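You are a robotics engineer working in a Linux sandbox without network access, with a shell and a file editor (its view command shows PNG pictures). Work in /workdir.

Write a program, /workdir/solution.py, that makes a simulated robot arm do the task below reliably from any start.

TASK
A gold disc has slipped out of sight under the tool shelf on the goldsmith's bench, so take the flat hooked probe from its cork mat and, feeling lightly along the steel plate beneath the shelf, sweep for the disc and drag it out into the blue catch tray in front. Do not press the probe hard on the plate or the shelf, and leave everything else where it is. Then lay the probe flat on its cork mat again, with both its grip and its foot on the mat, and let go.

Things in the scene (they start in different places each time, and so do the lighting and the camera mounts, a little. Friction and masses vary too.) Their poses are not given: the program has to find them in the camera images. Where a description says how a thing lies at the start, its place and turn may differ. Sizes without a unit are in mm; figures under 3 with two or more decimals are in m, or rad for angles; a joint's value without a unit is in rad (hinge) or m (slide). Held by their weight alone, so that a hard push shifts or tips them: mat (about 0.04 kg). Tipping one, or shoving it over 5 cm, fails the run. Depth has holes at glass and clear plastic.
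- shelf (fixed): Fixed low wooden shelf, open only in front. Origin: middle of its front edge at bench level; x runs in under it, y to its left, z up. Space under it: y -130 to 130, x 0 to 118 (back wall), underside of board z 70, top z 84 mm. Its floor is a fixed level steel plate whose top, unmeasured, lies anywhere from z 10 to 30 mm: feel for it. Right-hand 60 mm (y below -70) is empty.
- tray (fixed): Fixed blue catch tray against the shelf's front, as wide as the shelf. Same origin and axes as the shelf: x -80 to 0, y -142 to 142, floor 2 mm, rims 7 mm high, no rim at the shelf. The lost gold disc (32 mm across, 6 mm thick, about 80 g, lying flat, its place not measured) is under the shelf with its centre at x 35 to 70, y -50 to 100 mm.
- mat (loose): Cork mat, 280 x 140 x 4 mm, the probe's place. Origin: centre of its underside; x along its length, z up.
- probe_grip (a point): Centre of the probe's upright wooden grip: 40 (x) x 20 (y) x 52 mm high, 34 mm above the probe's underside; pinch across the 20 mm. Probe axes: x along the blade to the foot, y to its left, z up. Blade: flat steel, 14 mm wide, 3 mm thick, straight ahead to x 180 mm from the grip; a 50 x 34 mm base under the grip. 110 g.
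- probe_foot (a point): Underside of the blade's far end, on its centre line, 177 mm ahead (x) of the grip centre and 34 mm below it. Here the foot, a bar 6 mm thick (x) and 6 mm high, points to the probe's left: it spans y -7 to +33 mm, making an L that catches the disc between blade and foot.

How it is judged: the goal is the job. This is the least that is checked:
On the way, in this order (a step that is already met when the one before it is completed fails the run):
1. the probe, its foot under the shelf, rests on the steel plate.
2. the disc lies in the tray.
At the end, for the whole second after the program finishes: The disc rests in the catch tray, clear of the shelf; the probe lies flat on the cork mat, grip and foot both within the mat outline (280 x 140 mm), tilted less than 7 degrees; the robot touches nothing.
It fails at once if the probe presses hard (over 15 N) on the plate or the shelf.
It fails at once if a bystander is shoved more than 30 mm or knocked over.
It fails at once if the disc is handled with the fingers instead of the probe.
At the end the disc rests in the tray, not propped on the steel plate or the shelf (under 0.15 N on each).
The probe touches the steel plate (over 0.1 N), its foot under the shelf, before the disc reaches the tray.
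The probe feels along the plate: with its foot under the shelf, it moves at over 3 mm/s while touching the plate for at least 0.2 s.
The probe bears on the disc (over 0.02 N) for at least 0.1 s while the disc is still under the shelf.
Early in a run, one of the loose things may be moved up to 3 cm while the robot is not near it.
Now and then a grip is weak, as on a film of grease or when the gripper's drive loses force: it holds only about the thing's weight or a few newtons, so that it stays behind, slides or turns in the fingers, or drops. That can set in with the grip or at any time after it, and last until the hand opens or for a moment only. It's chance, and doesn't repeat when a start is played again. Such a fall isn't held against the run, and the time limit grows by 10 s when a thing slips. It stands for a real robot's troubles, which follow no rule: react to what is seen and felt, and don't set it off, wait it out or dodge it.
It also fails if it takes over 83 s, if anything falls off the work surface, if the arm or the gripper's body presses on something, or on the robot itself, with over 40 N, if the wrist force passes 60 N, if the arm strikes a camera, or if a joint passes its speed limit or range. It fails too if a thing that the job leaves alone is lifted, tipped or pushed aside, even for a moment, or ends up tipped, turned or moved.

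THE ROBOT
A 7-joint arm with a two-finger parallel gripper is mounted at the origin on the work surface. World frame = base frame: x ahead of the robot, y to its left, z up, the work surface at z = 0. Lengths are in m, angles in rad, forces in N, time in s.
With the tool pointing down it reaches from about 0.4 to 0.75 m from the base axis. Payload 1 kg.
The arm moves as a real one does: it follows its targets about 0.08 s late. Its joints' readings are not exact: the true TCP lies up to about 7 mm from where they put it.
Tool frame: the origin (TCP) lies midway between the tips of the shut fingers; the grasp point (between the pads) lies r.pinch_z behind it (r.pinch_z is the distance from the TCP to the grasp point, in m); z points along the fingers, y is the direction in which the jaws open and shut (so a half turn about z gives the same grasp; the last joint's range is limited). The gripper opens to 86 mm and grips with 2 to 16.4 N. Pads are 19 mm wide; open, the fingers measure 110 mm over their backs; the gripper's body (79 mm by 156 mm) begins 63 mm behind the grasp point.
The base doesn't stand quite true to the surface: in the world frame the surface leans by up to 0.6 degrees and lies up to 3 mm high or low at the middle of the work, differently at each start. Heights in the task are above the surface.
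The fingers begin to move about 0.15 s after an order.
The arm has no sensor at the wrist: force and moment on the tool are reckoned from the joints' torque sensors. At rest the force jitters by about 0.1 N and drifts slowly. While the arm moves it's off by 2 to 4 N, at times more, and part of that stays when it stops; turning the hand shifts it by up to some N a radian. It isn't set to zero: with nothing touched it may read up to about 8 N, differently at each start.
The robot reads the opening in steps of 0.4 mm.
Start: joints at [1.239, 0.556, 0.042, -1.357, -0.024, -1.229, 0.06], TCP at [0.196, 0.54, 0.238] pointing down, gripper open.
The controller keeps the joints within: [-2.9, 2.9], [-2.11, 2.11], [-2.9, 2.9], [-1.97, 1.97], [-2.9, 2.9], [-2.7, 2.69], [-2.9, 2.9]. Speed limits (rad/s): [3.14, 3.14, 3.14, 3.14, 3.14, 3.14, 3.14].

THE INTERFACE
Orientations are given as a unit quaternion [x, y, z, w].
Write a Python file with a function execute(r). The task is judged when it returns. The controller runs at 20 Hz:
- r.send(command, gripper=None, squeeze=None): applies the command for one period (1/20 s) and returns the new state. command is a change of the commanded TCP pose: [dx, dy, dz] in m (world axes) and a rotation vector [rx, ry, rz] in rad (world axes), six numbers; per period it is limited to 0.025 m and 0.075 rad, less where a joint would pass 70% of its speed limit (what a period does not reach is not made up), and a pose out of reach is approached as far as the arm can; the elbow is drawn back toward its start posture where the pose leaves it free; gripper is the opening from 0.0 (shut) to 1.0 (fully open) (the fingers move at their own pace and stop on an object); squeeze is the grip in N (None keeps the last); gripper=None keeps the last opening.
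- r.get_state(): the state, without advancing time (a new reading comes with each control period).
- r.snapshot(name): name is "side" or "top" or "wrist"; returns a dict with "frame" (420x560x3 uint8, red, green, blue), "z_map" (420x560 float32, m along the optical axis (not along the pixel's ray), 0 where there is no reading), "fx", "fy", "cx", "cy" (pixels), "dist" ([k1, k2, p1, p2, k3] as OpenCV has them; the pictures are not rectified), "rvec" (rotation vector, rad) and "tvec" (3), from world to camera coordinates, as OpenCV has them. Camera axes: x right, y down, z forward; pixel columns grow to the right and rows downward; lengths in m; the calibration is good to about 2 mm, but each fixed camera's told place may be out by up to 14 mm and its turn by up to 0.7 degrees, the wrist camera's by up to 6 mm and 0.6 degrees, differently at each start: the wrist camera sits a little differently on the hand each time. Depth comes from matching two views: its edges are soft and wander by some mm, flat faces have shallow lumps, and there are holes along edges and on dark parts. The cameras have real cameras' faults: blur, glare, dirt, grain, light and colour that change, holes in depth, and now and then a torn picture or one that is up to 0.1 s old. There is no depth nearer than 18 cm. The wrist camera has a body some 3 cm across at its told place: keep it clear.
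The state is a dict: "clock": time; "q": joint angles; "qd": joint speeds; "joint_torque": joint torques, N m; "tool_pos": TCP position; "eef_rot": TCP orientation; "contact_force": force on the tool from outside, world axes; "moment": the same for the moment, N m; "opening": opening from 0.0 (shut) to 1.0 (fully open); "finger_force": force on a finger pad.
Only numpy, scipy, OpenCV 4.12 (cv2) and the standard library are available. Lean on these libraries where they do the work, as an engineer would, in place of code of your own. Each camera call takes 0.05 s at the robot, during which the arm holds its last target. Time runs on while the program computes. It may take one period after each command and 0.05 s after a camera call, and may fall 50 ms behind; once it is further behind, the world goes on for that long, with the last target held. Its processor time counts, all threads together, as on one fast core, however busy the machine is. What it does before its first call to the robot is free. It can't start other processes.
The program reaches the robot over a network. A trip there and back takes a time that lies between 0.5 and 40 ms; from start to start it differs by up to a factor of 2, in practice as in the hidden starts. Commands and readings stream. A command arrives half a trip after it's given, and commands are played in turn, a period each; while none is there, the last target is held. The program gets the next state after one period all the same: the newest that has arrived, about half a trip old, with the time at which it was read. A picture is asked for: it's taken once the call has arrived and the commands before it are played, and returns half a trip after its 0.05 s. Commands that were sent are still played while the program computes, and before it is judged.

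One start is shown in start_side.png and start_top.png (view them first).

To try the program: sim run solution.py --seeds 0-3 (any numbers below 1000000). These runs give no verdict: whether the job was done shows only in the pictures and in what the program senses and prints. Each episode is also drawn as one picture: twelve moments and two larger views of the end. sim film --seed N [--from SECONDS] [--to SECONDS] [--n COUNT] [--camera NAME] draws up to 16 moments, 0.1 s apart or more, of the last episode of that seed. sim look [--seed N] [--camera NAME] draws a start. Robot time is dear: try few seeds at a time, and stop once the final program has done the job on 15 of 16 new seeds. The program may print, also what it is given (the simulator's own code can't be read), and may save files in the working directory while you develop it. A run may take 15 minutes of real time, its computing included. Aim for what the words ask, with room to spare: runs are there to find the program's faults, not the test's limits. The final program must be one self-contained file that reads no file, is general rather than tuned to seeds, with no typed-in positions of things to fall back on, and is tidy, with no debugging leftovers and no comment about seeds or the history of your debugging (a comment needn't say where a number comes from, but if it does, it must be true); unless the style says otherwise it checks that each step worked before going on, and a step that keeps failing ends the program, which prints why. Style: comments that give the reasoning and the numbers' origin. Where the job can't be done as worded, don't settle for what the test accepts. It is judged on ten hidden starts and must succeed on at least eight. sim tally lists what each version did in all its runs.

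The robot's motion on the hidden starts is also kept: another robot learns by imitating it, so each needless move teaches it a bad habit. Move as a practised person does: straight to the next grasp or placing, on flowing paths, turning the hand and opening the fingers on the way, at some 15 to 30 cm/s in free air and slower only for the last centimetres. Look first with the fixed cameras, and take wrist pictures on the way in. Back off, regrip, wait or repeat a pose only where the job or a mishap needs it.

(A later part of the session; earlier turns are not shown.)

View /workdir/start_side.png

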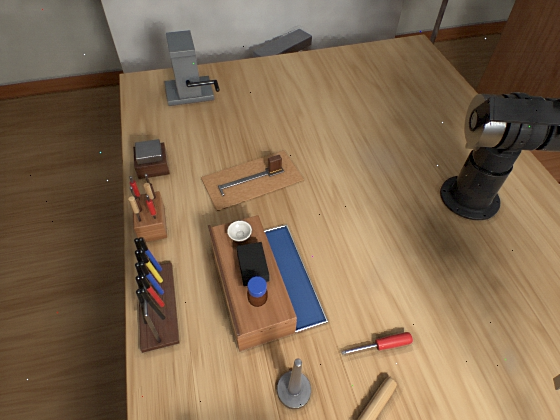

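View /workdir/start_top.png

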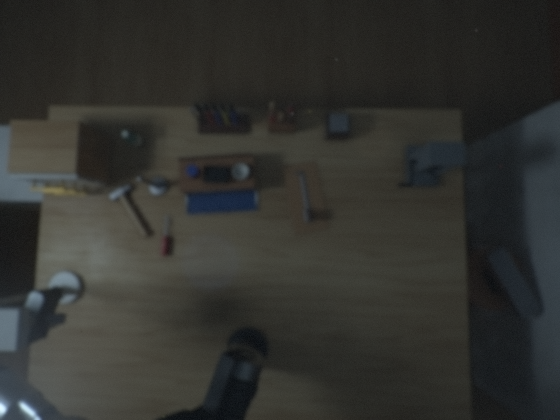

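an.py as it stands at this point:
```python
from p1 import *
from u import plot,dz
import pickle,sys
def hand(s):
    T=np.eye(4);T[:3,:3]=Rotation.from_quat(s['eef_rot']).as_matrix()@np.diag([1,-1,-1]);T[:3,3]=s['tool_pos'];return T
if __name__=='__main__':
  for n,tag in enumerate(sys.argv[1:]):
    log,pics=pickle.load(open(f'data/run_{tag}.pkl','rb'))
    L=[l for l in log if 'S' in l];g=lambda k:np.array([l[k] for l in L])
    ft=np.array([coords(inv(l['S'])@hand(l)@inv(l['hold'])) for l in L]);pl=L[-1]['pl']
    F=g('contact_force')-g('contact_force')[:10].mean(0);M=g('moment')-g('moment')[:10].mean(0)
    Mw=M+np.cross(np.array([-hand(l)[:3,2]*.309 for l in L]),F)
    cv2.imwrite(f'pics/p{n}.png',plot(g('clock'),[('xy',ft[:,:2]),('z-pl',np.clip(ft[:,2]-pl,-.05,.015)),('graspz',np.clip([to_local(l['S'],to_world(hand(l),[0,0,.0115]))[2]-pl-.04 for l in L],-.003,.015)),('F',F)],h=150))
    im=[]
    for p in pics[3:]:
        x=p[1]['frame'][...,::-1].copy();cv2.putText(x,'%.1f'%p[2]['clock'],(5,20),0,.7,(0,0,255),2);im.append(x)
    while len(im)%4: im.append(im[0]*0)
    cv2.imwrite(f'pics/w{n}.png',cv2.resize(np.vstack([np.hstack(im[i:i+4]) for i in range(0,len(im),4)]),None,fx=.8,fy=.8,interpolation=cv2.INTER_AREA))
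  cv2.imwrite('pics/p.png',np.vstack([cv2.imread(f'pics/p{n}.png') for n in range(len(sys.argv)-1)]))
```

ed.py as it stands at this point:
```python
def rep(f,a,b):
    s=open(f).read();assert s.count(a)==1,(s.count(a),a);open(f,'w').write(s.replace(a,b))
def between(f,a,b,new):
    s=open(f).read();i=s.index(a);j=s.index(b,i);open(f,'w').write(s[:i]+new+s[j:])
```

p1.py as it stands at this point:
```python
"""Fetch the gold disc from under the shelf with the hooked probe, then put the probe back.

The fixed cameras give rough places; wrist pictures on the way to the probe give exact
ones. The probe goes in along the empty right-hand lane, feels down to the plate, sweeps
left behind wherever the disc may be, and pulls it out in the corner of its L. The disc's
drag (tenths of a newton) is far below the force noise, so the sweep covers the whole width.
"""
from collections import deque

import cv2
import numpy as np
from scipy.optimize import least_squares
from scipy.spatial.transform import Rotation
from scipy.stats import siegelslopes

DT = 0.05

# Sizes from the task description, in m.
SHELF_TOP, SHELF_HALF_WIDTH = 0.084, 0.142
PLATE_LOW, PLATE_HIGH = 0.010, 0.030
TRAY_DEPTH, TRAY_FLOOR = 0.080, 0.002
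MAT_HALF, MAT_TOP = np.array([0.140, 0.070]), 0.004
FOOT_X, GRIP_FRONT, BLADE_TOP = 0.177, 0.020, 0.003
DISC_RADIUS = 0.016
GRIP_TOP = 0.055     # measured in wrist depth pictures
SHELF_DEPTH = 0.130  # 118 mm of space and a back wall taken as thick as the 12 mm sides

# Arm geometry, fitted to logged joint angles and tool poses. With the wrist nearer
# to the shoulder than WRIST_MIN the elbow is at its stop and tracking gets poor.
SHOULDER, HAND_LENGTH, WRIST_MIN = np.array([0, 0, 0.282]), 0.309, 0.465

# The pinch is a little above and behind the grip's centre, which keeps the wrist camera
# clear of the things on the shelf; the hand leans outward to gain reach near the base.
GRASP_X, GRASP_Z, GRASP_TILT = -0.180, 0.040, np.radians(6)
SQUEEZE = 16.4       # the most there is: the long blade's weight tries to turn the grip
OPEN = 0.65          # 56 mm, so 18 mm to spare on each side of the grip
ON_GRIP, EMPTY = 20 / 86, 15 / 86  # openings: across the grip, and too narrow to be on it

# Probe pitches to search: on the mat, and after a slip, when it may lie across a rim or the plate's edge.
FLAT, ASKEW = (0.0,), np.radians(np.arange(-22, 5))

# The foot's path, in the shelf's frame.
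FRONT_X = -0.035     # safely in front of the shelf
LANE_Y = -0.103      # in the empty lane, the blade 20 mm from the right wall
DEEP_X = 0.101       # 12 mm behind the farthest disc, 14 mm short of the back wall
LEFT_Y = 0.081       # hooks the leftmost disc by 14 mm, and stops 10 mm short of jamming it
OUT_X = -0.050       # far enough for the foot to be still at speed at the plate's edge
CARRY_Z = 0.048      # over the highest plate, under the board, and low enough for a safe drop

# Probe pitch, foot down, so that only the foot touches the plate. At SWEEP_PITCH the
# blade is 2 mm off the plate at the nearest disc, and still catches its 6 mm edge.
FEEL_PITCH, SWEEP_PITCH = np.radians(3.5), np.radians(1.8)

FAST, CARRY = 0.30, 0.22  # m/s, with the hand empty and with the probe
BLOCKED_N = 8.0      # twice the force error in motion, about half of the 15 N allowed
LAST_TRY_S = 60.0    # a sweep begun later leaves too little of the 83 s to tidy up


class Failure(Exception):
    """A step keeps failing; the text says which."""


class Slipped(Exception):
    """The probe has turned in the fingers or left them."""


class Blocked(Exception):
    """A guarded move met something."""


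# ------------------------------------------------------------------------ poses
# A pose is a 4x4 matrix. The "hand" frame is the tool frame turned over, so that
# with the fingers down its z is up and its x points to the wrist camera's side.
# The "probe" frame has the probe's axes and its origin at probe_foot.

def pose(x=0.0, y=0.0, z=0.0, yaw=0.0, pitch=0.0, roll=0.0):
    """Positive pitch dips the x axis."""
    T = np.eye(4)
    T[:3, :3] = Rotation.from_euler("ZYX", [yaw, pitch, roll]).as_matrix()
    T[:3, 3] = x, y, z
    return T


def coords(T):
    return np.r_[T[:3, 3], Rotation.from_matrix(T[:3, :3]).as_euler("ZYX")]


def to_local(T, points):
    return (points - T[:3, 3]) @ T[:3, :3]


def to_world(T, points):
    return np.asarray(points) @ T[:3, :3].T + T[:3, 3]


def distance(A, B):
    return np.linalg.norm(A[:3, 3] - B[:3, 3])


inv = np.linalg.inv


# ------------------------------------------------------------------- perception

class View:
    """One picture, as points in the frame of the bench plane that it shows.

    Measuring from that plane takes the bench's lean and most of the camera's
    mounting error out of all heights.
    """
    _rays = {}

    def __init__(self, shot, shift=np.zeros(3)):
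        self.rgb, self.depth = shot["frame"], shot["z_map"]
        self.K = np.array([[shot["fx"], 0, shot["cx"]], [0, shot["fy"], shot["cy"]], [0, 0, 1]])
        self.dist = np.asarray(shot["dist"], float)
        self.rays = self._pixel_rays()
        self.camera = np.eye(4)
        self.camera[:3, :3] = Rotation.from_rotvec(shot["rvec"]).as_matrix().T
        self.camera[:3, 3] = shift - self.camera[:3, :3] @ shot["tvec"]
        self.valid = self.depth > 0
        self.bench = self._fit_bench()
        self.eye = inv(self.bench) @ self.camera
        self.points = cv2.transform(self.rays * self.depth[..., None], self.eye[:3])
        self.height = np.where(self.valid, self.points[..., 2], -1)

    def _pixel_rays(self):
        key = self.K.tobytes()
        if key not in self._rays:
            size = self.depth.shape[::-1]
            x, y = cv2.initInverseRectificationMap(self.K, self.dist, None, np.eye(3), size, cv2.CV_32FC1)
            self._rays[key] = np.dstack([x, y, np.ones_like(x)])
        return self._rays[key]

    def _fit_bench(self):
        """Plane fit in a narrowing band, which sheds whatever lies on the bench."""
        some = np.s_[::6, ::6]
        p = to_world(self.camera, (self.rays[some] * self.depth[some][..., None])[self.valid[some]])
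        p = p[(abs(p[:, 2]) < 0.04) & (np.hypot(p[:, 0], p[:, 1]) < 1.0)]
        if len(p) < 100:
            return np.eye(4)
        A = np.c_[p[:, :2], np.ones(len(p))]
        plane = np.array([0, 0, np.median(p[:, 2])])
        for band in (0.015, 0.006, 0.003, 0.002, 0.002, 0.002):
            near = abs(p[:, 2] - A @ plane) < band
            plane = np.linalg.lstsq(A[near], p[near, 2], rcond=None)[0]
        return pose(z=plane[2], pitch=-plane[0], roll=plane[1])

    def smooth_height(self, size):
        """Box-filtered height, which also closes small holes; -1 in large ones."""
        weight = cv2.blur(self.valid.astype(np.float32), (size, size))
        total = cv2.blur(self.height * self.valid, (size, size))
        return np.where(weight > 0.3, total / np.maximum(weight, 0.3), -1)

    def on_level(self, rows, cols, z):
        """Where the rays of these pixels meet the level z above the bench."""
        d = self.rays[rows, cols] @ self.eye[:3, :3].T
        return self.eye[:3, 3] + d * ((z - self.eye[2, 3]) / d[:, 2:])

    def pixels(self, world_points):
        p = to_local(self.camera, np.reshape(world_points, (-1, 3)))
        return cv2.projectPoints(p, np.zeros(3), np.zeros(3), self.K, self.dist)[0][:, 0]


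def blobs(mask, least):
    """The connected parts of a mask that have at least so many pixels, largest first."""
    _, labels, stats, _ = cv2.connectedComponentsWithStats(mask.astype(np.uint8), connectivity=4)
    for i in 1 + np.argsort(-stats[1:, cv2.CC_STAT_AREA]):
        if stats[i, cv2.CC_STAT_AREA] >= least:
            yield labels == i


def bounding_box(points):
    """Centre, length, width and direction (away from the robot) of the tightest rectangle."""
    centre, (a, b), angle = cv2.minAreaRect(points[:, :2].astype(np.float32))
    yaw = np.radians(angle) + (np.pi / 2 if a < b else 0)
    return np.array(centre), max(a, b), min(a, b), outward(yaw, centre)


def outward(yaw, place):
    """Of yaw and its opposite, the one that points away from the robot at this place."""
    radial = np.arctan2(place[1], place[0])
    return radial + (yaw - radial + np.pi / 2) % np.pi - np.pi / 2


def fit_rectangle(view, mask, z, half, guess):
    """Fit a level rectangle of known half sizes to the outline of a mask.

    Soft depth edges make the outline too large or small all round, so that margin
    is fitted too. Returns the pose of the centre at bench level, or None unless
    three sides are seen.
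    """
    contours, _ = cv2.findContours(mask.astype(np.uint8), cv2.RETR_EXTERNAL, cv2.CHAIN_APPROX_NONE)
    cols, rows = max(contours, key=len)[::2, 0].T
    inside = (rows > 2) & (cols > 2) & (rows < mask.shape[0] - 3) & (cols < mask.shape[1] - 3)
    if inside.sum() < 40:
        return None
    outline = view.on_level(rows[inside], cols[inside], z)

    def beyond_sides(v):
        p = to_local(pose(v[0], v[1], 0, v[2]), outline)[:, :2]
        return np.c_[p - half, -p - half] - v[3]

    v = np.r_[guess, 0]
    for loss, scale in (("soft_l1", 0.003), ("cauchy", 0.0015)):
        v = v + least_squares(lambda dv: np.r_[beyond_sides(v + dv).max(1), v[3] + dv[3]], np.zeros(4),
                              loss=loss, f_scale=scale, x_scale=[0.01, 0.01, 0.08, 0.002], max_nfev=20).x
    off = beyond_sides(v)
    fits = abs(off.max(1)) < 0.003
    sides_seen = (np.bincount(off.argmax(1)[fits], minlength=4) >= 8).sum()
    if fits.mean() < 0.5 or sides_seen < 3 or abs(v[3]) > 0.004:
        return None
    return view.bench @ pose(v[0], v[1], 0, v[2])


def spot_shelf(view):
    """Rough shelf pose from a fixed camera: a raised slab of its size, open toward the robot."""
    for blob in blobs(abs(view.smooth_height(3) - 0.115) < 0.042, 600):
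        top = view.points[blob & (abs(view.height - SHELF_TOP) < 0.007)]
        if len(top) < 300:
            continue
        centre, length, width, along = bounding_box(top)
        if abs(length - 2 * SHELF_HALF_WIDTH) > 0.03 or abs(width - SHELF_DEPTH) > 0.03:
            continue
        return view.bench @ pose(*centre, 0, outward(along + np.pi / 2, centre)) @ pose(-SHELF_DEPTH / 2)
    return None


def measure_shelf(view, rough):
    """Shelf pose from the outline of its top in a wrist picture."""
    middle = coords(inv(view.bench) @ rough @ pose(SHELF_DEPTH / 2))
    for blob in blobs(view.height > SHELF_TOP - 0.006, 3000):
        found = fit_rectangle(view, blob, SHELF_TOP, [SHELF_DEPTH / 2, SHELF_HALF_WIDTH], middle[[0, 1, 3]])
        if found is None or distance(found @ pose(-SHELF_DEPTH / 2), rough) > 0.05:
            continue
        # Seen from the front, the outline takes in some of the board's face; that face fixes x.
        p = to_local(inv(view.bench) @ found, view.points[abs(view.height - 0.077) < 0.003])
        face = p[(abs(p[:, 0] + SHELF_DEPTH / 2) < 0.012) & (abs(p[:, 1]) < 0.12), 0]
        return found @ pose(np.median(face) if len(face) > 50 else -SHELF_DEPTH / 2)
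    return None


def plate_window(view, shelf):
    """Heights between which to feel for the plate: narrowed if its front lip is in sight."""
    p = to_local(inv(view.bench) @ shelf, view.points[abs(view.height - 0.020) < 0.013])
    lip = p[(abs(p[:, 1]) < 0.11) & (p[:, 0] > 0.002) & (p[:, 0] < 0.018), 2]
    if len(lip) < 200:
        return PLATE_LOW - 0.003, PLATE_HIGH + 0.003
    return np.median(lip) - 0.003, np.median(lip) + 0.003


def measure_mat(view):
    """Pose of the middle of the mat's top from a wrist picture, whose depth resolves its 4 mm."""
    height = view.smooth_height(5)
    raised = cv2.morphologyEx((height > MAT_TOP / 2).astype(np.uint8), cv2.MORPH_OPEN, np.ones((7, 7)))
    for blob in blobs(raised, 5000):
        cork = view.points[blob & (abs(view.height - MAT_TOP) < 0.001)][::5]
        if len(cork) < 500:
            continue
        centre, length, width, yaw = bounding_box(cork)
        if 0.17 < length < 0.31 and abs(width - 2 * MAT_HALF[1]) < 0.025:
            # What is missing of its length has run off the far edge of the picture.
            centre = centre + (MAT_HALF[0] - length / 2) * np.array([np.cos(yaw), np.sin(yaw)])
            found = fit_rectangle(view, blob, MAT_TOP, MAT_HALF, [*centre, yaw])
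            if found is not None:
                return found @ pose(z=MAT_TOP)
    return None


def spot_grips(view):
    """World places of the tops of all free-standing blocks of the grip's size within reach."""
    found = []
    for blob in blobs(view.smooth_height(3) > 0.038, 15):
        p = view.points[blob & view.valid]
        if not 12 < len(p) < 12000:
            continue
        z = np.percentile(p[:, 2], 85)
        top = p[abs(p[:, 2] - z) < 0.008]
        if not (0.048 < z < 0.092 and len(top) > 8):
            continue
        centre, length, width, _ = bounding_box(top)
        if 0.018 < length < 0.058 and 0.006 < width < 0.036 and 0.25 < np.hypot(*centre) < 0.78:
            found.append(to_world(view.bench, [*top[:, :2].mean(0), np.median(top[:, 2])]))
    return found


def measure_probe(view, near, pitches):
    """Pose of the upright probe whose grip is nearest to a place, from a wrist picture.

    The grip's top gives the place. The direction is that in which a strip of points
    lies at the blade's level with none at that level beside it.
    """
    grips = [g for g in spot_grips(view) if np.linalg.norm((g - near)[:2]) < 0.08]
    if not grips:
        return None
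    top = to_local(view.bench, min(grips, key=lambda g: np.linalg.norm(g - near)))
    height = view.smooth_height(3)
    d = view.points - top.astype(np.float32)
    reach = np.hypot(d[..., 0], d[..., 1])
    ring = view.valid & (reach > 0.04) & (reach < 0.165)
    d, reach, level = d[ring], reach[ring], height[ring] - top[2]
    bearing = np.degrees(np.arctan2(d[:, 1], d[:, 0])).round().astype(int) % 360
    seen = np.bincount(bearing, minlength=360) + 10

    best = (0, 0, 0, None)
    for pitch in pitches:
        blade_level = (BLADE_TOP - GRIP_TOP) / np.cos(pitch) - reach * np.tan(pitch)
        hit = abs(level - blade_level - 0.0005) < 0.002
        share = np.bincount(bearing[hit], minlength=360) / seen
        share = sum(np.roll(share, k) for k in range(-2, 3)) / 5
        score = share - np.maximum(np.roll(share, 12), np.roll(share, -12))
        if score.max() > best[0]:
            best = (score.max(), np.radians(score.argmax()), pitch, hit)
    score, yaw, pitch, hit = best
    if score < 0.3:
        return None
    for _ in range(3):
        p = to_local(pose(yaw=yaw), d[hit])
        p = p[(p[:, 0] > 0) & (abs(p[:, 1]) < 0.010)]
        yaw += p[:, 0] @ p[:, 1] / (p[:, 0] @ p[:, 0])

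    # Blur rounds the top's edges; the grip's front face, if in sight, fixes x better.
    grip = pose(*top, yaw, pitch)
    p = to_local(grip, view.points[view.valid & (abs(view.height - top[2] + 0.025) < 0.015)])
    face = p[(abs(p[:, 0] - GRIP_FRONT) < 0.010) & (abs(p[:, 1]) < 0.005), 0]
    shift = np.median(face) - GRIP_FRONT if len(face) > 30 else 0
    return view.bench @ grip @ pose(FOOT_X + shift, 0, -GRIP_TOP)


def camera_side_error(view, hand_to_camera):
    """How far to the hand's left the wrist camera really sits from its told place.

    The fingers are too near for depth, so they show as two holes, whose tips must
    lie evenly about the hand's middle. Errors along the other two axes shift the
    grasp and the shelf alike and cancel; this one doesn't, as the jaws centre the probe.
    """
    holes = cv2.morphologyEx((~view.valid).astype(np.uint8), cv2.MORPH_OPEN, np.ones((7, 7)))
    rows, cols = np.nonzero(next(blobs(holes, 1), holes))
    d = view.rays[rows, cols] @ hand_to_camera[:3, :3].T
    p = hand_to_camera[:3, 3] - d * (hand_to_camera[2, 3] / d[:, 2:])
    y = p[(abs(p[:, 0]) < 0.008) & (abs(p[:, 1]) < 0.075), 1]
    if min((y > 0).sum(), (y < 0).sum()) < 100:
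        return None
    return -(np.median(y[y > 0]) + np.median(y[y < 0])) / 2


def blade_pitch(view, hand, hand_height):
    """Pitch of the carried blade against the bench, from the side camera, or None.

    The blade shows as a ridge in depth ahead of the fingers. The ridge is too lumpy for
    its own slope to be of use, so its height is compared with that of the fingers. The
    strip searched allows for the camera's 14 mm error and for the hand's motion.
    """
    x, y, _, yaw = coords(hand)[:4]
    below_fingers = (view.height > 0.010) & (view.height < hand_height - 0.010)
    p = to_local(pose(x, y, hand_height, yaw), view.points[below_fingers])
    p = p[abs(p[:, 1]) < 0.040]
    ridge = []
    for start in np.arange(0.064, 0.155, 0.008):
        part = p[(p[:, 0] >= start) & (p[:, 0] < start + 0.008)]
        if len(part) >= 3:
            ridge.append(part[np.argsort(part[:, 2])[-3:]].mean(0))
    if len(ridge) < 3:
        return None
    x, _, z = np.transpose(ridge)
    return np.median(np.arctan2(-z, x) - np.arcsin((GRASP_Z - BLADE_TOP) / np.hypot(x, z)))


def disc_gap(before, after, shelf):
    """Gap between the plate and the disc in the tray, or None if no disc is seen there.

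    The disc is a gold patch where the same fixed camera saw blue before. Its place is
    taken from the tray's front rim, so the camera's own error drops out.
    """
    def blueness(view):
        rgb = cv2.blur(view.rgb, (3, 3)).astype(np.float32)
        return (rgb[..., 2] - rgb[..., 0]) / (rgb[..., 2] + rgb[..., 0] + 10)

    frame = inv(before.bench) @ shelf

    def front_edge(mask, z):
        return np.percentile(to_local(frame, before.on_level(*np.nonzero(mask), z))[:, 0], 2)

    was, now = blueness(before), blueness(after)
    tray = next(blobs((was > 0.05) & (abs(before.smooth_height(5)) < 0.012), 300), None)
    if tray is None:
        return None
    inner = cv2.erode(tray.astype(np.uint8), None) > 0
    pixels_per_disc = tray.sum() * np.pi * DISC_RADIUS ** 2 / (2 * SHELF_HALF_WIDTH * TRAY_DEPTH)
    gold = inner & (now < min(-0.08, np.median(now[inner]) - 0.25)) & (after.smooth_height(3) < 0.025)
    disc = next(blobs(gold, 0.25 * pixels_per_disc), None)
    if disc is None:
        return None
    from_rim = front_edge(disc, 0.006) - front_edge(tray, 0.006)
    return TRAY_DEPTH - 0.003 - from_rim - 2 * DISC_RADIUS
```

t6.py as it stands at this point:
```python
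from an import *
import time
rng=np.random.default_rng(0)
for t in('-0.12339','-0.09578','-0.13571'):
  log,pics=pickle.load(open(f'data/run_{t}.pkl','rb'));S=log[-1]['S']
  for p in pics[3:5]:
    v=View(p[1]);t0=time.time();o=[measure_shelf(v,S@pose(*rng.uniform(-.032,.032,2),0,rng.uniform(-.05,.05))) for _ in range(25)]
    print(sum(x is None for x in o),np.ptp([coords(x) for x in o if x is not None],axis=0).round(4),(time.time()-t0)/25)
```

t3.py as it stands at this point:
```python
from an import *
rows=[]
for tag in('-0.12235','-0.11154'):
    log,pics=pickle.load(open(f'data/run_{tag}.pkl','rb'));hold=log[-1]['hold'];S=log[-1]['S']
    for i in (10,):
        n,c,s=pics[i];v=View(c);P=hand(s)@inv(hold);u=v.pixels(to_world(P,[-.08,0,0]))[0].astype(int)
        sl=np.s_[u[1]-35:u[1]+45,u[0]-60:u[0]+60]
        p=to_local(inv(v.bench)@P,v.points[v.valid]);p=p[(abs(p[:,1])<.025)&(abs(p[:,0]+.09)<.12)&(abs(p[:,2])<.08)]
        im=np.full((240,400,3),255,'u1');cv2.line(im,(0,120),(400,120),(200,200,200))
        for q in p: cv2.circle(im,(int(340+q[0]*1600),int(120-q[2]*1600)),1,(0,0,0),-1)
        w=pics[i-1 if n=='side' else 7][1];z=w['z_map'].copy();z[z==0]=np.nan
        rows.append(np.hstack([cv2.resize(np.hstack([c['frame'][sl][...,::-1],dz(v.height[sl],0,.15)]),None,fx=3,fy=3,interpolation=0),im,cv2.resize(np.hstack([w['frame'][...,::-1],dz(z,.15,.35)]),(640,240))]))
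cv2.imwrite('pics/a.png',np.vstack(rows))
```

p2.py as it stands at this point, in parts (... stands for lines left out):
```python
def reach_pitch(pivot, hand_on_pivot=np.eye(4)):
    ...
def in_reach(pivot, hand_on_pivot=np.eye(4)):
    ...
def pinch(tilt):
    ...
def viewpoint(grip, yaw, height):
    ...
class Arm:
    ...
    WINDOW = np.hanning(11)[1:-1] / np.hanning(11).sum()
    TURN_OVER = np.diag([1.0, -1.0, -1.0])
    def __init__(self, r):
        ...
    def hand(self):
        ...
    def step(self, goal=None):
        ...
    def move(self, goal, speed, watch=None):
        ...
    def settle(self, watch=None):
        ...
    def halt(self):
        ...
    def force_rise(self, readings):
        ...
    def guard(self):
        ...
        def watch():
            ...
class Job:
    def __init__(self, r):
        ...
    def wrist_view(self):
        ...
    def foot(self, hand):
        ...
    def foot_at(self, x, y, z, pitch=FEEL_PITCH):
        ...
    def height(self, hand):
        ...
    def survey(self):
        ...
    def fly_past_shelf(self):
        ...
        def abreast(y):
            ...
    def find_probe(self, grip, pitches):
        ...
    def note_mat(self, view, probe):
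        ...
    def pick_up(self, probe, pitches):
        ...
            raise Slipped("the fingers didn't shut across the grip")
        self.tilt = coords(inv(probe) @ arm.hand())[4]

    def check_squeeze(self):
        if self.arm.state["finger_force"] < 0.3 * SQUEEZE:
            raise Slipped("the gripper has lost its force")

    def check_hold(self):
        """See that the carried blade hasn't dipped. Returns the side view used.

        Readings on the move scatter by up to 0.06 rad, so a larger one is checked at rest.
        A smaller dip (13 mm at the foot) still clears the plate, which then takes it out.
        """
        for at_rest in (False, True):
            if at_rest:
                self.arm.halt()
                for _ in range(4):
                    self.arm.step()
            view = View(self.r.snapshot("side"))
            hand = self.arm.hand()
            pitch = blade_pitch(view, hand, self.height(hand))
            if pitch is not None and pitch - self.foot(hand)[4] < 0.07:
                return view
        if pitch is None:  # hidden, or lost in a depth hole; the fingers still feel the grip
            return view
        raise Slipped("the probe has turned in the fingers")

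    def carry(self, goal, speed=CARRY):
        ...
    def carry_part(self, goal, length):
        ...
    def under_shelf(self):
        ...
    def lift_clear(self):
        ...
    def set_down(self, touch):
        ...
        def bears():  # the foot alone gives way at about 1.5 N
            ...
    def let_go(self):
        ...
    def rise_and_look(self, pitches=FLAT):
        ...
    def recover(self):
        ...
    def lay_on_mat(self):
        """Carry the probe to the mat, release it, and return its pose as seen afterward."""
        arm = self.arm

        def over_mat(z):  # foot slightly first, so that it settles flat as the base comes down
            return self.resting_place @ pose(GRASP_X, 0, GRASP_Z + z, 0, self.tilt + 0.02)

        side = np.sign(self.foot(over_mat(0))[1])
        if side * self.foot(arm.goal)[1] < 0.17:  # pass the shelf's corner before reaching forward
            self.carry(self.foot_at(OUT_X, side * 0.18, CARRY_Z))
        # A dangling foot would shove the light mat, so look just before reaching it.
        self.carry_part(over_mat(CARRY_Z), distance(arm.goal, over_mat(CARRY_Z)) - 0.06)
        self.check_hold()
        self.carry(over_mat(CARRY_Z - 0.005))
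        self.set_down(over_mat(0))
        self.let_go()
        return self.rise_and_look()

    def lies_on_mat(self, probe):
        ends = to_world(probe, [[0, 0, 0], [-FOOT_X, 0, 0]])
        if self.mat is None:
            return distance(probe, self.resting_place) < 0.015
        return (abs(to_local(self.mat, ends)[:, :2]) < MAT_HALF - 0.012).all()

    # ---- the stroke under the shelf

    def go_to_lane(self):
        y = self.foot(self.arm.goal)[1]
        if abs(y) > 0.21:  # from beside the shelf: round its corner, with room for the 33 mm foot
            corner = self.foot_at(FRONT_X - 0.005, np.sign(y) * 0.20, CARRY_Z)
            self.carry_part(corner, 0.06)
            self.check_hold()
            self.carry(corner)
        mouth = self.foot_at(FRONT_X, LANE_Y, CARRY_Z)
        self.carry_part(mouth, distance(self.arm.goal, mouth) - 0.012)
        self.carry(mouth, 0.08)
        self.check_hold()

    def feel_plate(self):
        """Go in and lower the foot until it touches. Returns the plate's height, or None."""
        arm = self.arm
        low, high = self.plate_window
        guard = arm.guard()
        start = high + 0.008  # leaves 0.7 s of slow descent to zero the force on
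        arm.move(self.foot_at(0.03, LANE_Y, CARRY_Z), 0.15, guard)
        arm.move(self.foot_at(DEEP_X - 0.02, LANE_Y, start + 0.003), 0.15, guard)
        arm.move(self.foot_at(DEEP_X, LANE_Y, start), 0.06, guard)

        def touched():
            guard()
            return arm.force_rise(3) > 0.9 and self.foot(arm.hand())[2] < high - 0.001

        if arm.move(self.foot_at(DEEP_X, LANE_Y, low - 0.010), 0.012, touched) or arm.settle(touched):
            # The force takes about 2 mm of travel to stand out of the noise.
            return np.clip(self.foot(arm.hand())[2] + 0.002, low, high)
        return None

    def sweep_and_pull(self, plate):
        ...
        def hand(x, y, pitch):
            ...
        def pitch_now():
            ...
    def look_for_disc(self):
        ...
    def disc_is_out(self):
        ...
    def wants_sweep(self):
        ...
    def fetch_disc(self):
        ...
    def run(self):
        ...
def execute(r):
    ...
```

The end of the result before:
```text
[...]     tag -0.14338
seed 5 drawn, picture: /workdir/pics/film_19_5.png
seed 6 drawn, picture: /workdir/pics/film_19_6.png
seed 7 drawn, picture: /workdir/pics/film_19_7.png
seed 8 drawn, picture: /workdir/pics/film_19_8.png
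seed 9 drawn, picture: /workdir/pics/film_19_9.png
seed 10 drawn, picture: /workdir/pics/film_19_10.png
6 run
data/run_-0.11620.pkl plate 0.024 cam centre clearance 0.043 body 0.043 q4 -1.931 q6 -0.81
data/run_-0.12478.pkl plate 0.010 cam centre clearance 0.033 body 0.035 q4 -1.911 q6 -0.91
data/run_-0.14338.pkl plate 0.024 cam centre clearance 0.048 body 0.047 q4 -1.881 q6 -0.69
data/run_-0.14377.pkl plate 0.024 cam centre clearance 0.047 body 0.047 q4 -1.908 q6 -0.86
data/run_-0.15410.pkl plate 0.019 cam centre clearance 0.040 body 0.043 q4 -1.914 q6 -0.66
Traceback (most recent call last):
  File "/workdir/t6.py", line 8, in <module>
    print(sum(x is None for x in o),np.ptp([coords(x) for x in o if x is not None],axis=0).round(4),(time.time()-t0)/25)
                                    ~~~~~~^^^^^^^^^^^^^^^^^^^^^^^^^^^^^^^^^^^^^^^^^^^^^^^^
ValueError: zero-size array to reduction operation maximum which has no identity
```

```bash
cd /workdir; cat > t7.py <<'E'
from an import *
src=open('p1.py').read().replace("    if fits.mean() < 0.5 or","    print(v.round(4),guess.round(4),fits.mean(),np.bincount(off.argmax(1)[fits]));DBG[:]=[rows[inside],cols[inside],fits]\n    if fits.mean() < 0.5 or");DBG=[];exec(src)
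im=[]
for t in('-0.10302','-0.14338'):
  log,pics=pickle.load(open(f'data/run_{t}.pkl','rb'));S=spot_shelf(View(pics[1][1]));print(coords(S),coords(spot_shelf(View(pics[0][1]))))
  for p in pics[3:6]:
    v=View(p[1]);o=measure_shelf(v,S);print(o is None);x=dz(np.where(v.valid,v.height,np.nan),0,.15)
    for r,c,f in zip(*DBG): cv2.circle(x,(int(c),int(r)),1,(255,255,255) if f else (255,0,255))
    im.append(np.vstack([x[:220],v.rgb[:220,:,::-1]]))
cv2.imwrite('pics/a.png',np.vstack([np.hstack(im[:3]),np.hstack(im[3:])]))
E
python3 t7.py
```

View /workdir/pics/a.png

View /workdir/pics/film_19_8.png

```text
[ 0.66060906  0.03286093 -0.00271119 -0.10925615  0.00502119 -0.0048911 ] [ 0.64776062  0.03639911 -0.01997703 -0.09304829  0.01169811  0.00405457]
[ 0.6832  0.007  -0.103  -0.0172] [ 0.7253  0.0258 -0.1093] 0.5880398671096345 [  0  10 122  45]
True
[ 0.6851  0.0086 -0.1057 -0.0158] [ 0.7253  0.0258 -0.1093] 0.6026936026936027 [  0   9 124  46]
True
[ 0.6861  0.0098 -0.1054 -0.0149] [ 0.7253  0.0258 -0.1093] 0.6143344709897611 [  0   8 126  46]
True
[ 0.60428777  0.06284699  0.006063   -0.08924111  0.01018189  0.01187507] [ 6.04018756e-01  8.11465543e-02 -2.12143381e-04 -8.06033529e-02
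  1.23913799e-02  1.03281226e-02]
[ 0.6359  0.0521 -0.0882 -0.0194] [ 0.6689  0.0572 -0.0892] 0.6064981949458483 [  0  10 117  41]
True
[ 0.6364  0.0526 -0.086  -0.0191] [ 0.6689  0.0572 -0.0892] 0.6058394160583942 [  0   8 118  40]
True
[ 0.6371  0.0533 -0.0843 -0.0186] [ 0.6689  0.0572 -0.0892] 0.6117216117216118 [  0   7 119  41]
True
```

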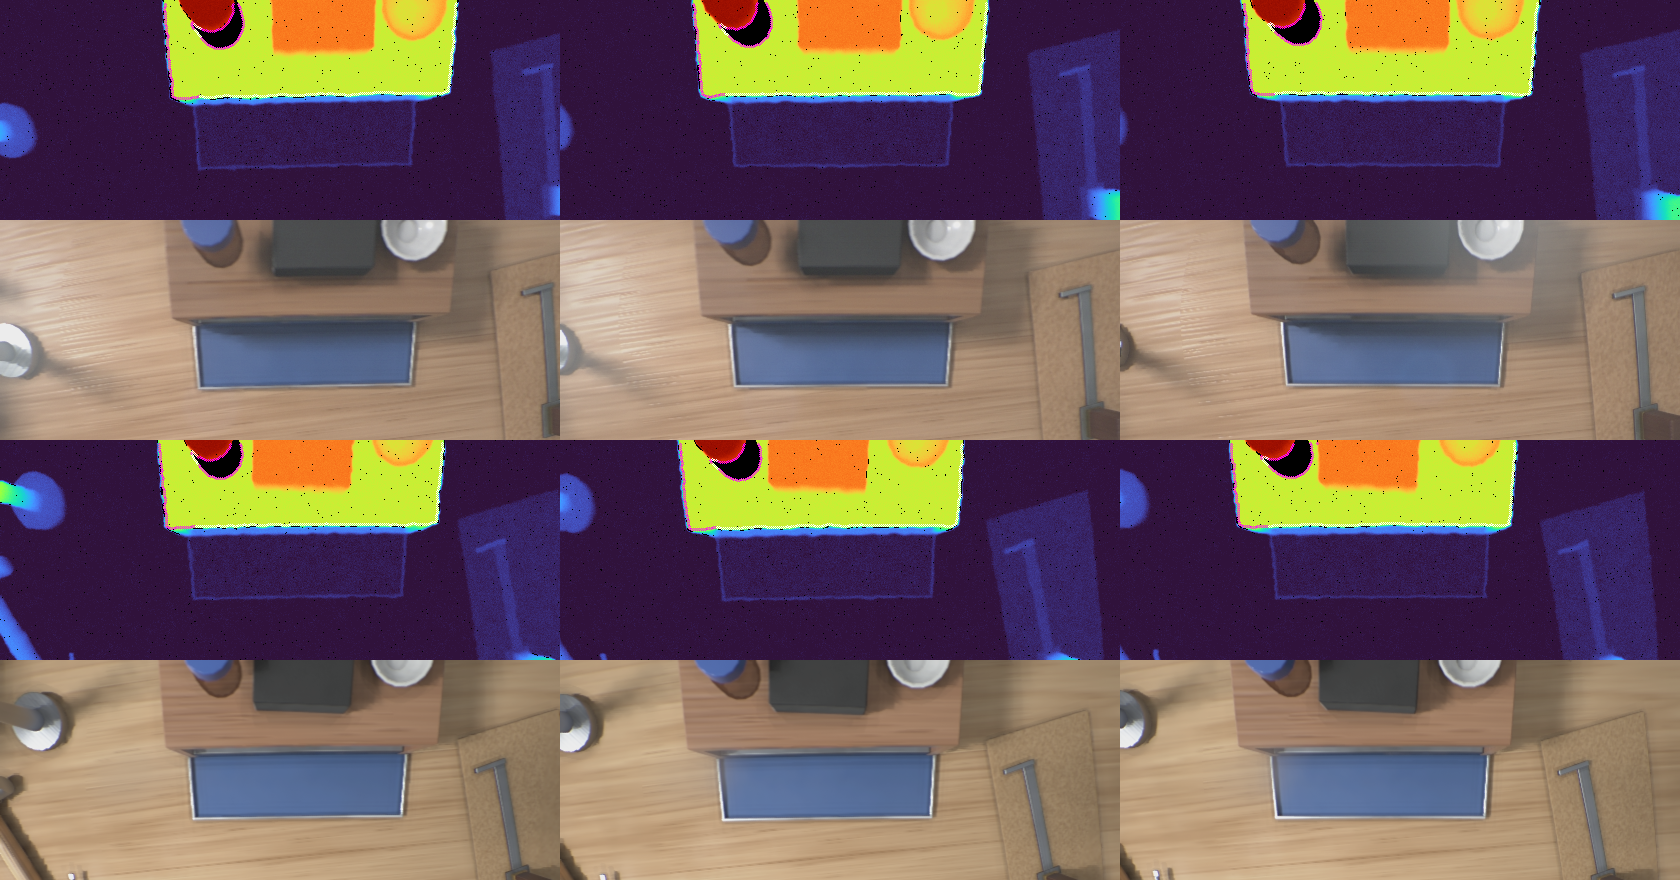

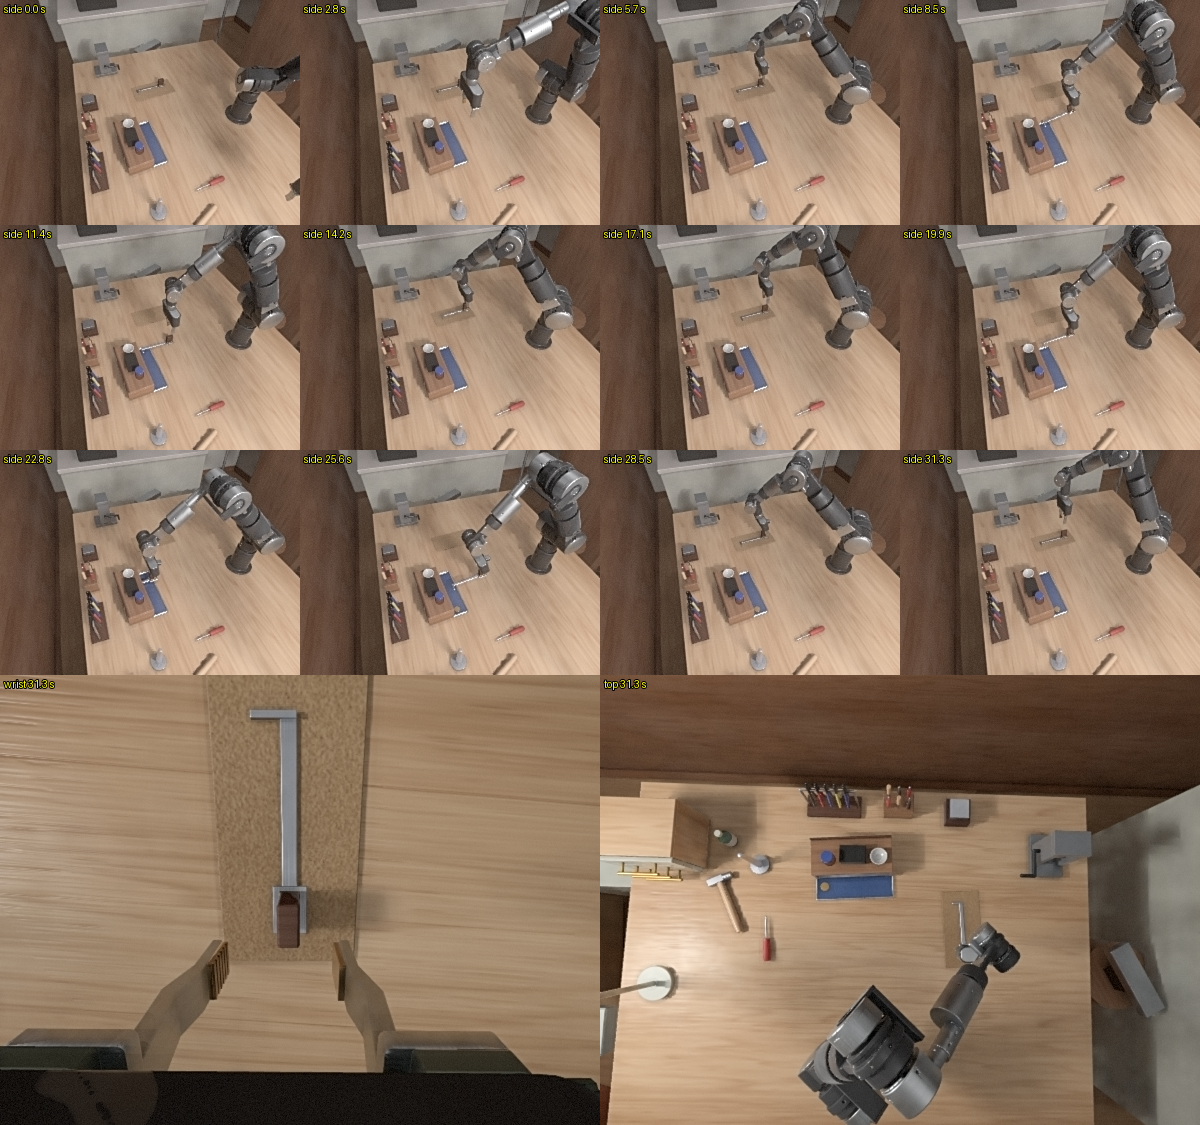

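```bash
cd /workdir; python3 - <<'E'
from ed import *
between('p1.py',"    inside = (rows > 2)","    def beyond_sides",'''    # A true edge has ground beside it, unlike the rim of a depth hole or of the picture.
    ground = cv2.erode((~mask & (view.smooth_height(3) > -0.5)).astype(np.uint8), np.ones((5, 5)))
    edge = cv2.dilate(ground, np.ones((15, 15)))[rows, cols] > 0
    if edge.sum() < 40:
        return None
    outline = view.on_level(rows[edge], cols[edge], z)

''')
between('p1.py',"    for loss, scale in","    off = beyond_sides(v)",'''    for loss, scale, margin_cost in (("soft_l1", 0.003, 200), ("cauchy", 0.0015, 1)):
        def residuals(change):
            return np.r_[beyond_sides(v + change).max(1), margin_cost * (v + change)[3]]
        v = v + least_squares(residuals, np.zeros(4), loss=loss, f_scale=scale,
                              x_scale=[0.01, 0.01, 0.08, 0.002 / margin_cost], max_nfev=20).x
''')
rep('p1.py',"fits.mean() < 0.5","fits.mean() < 0.6")
between('p2.py',"    def check_hold","        for at_rest",'''    def check_hold(self, allowed=0.11):
        """See that the carried blade hasn't dipped by more than an angle. Returns the side view.

        Readings on the move scatter by up to 0.06 rad, so a bad one is checked at rest.
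        """
''')
rep('p2.py','''            view = View(self.r.snapshot("side"))
            hand = self.arm.hand()
''','''            hand = self.arm.hand()
            view = View(self.r.snapshot("side"))
''')
rep('p2.py',"[4] < 0.07:","[4] < allowed:")
between('p2.py',"    def go_to_lane","    def feel_plate",'''    def go_to_lane(self):
        x, y = self.foot(self.arm.goal)[:2]
        mouth = self.foot_at(FRONT_X, LANE_Y, CARRY_Z)
        if abs(y) > SHELF_HALF_WIDTH:
            # From beside the shelf, round its corner with room for the 33 mm foot.
            corner = self.foot_at(FRONT_X, np.clip(y, -0.20, 0.20), CARRY_Z)
            self.carry_part(corner if x > FRONT_X else mouth, 0.06)
            self.check_hold()
            if x > FRONT_X:
                self.carry(corner)
        self.carry_part(mouth, distance(self.arm.goal, mouth) - 0.012)
        self.carry(mouth, 0.08)
        self.check_hold(0.07)  # 13 mm at the foot, which still clears the highest plate

''')
rep('p2.py',"        if side * self.foot(arm.goal)[1] < 0.17:  # pass the shelf's corner before reaching forward\n            self.carry(self.foot_at(OUT_X, side * 0.18, CARRY_Z))","        if x > OUT_X and np.sign(y) * self.foot(arm.goal)[1] < 0.17:\n            # Pass the shelf's corner before reaching forward.\n            self.carry(self.foot_at(OUT_X, np.sign(y) * 0.19, CARRY_Z))")
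rep('p2.py',"side = np.sign(self.foot(over_mat(0))[1])","x, y = self.foot(over_mat(0))[:2]")
E
cat > t6.py <<'E'
from an import *
import time,glob
np.set_printoptions(precision=4,suppress=True,linewidth=170)
rng=np.random.default_rng(0)
for t in glob.glob('data/run_*'):
  log,pics=pickle.load(open(t,'rb'));S=spot_shelf(View(pics[1][1]));S=measure_shelf(View(pics[3][1]),S)
  for p in pics[3:]:
    if p[0]!='wrist':continue
    v=View(p[1])
    if p[2]['clock']>3.6:
        m=measure_mat(v);print('   mat',None if m is None else coords(m)[[0,1,3]],end='');continue
    t0=time.time();o=[measure_shelf(v,S@pose(*rng.uniform(-.032,.032,2),0,rng.uniform(-.05,.05))) for _ in range(15)]
    print(t,sum(x is None for x in o),np.ptp([coords(x) for x in o if x is not None],axis=0).max().round(4),coords(o[0])[:4],np.mean(plate_window(v,o[0])).round(4),round((time.time()-t0)/15,3))
  print()
E
python3 t6.py
```

```text
data/run_-0.14377.pkl 0 0.0 [ 0.602   0.0604  0.0022 -0.0292] 0.0235 0.022
data/run_-0.14377.pkl 0 0.0 [ 0.6021  0.0605  0.0022 -0.0272] 0.0236 0.02
   mat [ 0.4293 -0.4122 -0.0337]   mat [ 0.4317 -0.4139 -0.034 ]   mat [ 0.4309 -0.413  -0.0326]
data/run_-0.11620.pkl 0 0.0 [ 0.5353  0.0618 -0.0046 -0.0668] 0.0238 0.022
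data/run_-0.11620.pkl 0 0.0 [ 0.5356  0.0621 -0.0047 -0.0668] 0.0236 0.022
   mat [ 0.4748 -0.3561  0.1016]   mat [ 0.4767 -0.3569  0.0971]   mat [ 0.4771 -0.3563  0.0992]
data/run_-0.15410.pkl 0 0.0 [ 0.6074  0.0381 -0.0033  0.0646] 0.0192 0.019
data/run_-0.15410.pkl 0 0.0 [ 0.6079  0.0383 -0.0034  0.0621] 0.0192 0.018
   mat [ 0.4314 -0.3604  0.0672]   mat [ 0.434  -0.3614  0.0685]   mat [ 0.4269 -0.3625  0.0689]   mat [ 0.4281 -0.3615  0.0662]   mat [ 0.4328 -0.3611  0.0694]   mat [ 0.4331 -0.3616  0.0666]   mat [ 0.4329 -0.3612  0.0683]
data/run_-0.10302.pkl 0 0.0 [ 0.6376  0.0269 -0.0042 -0.1032] 0.0264 0.016
data/run_-0.10302.pkl 0 0.0 [ 0.6378  0.0272 -0.0042 -0.1052] 0.0266 0.017
data/run_-0.10302.pkl 0 0.0 [ 0.6379  0.0276 -0.0043 -0.1047] 0.0266 0.019
data/run_-0.10302.pkl 0 0.0 [ 0.638   0.0279 -0.0043 -0.107 ] 0.0267 0.016
data/run_-0.10302.pkl 0 0.0 [ 0.638   0.0277 -0.0043 -0.1043] 0.0263 0.013
data/run_-0.10302.pkl 0 0.0 [ 0.6381  0.0279 -0.0044 -0.1042] 0.0263 0.014

data/run_-0.14338.pkl 0 0.0 [ 0.5924  0.073  -0.0057 -0.0864] 0.0241 0.016
data/run_-0.14338.pkl 0 0.0 [ 0.5926  0.0732 -0.0057 -0.0859] 0.0241 0.015
data/run_-0.14338.pkl 0 0.0 [ 0.5926  0.0735 -0.0055 -0.0828] 0.024 0.017
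data/run_-0.14338.pkl 0 0.0 [ 0.5927  0.0736 -0.0055 -0.0846] 0.0241 0.015
data/run_-0.14338.pkl 0 0.0 [ 0.593   0.0737 -0.0055 -0.0841] 0.0239 0.015
   mat [ 0.4717 -0.2289  0.2028]   mat [ 0.4723 -0.2311  0.2015]   mat [ 0.4724 -0.2302  0.2042]
data/run_-0.12478.pkl 0 0.0 [ 0.577   0.2176  0.0019 -0.0629] 0.0102 0.018
data/run_-0.12478.pkl 0 0.0 [ 0.5769  0.2175  0.0016 -0.0605] 0.0103 0.015
   mat [ 0.511  -0.3385  0.2481]   mat [ 0.5127 -0.3395  0.2488]   mat [ 0.5119 -0.3393  0.2477]
```

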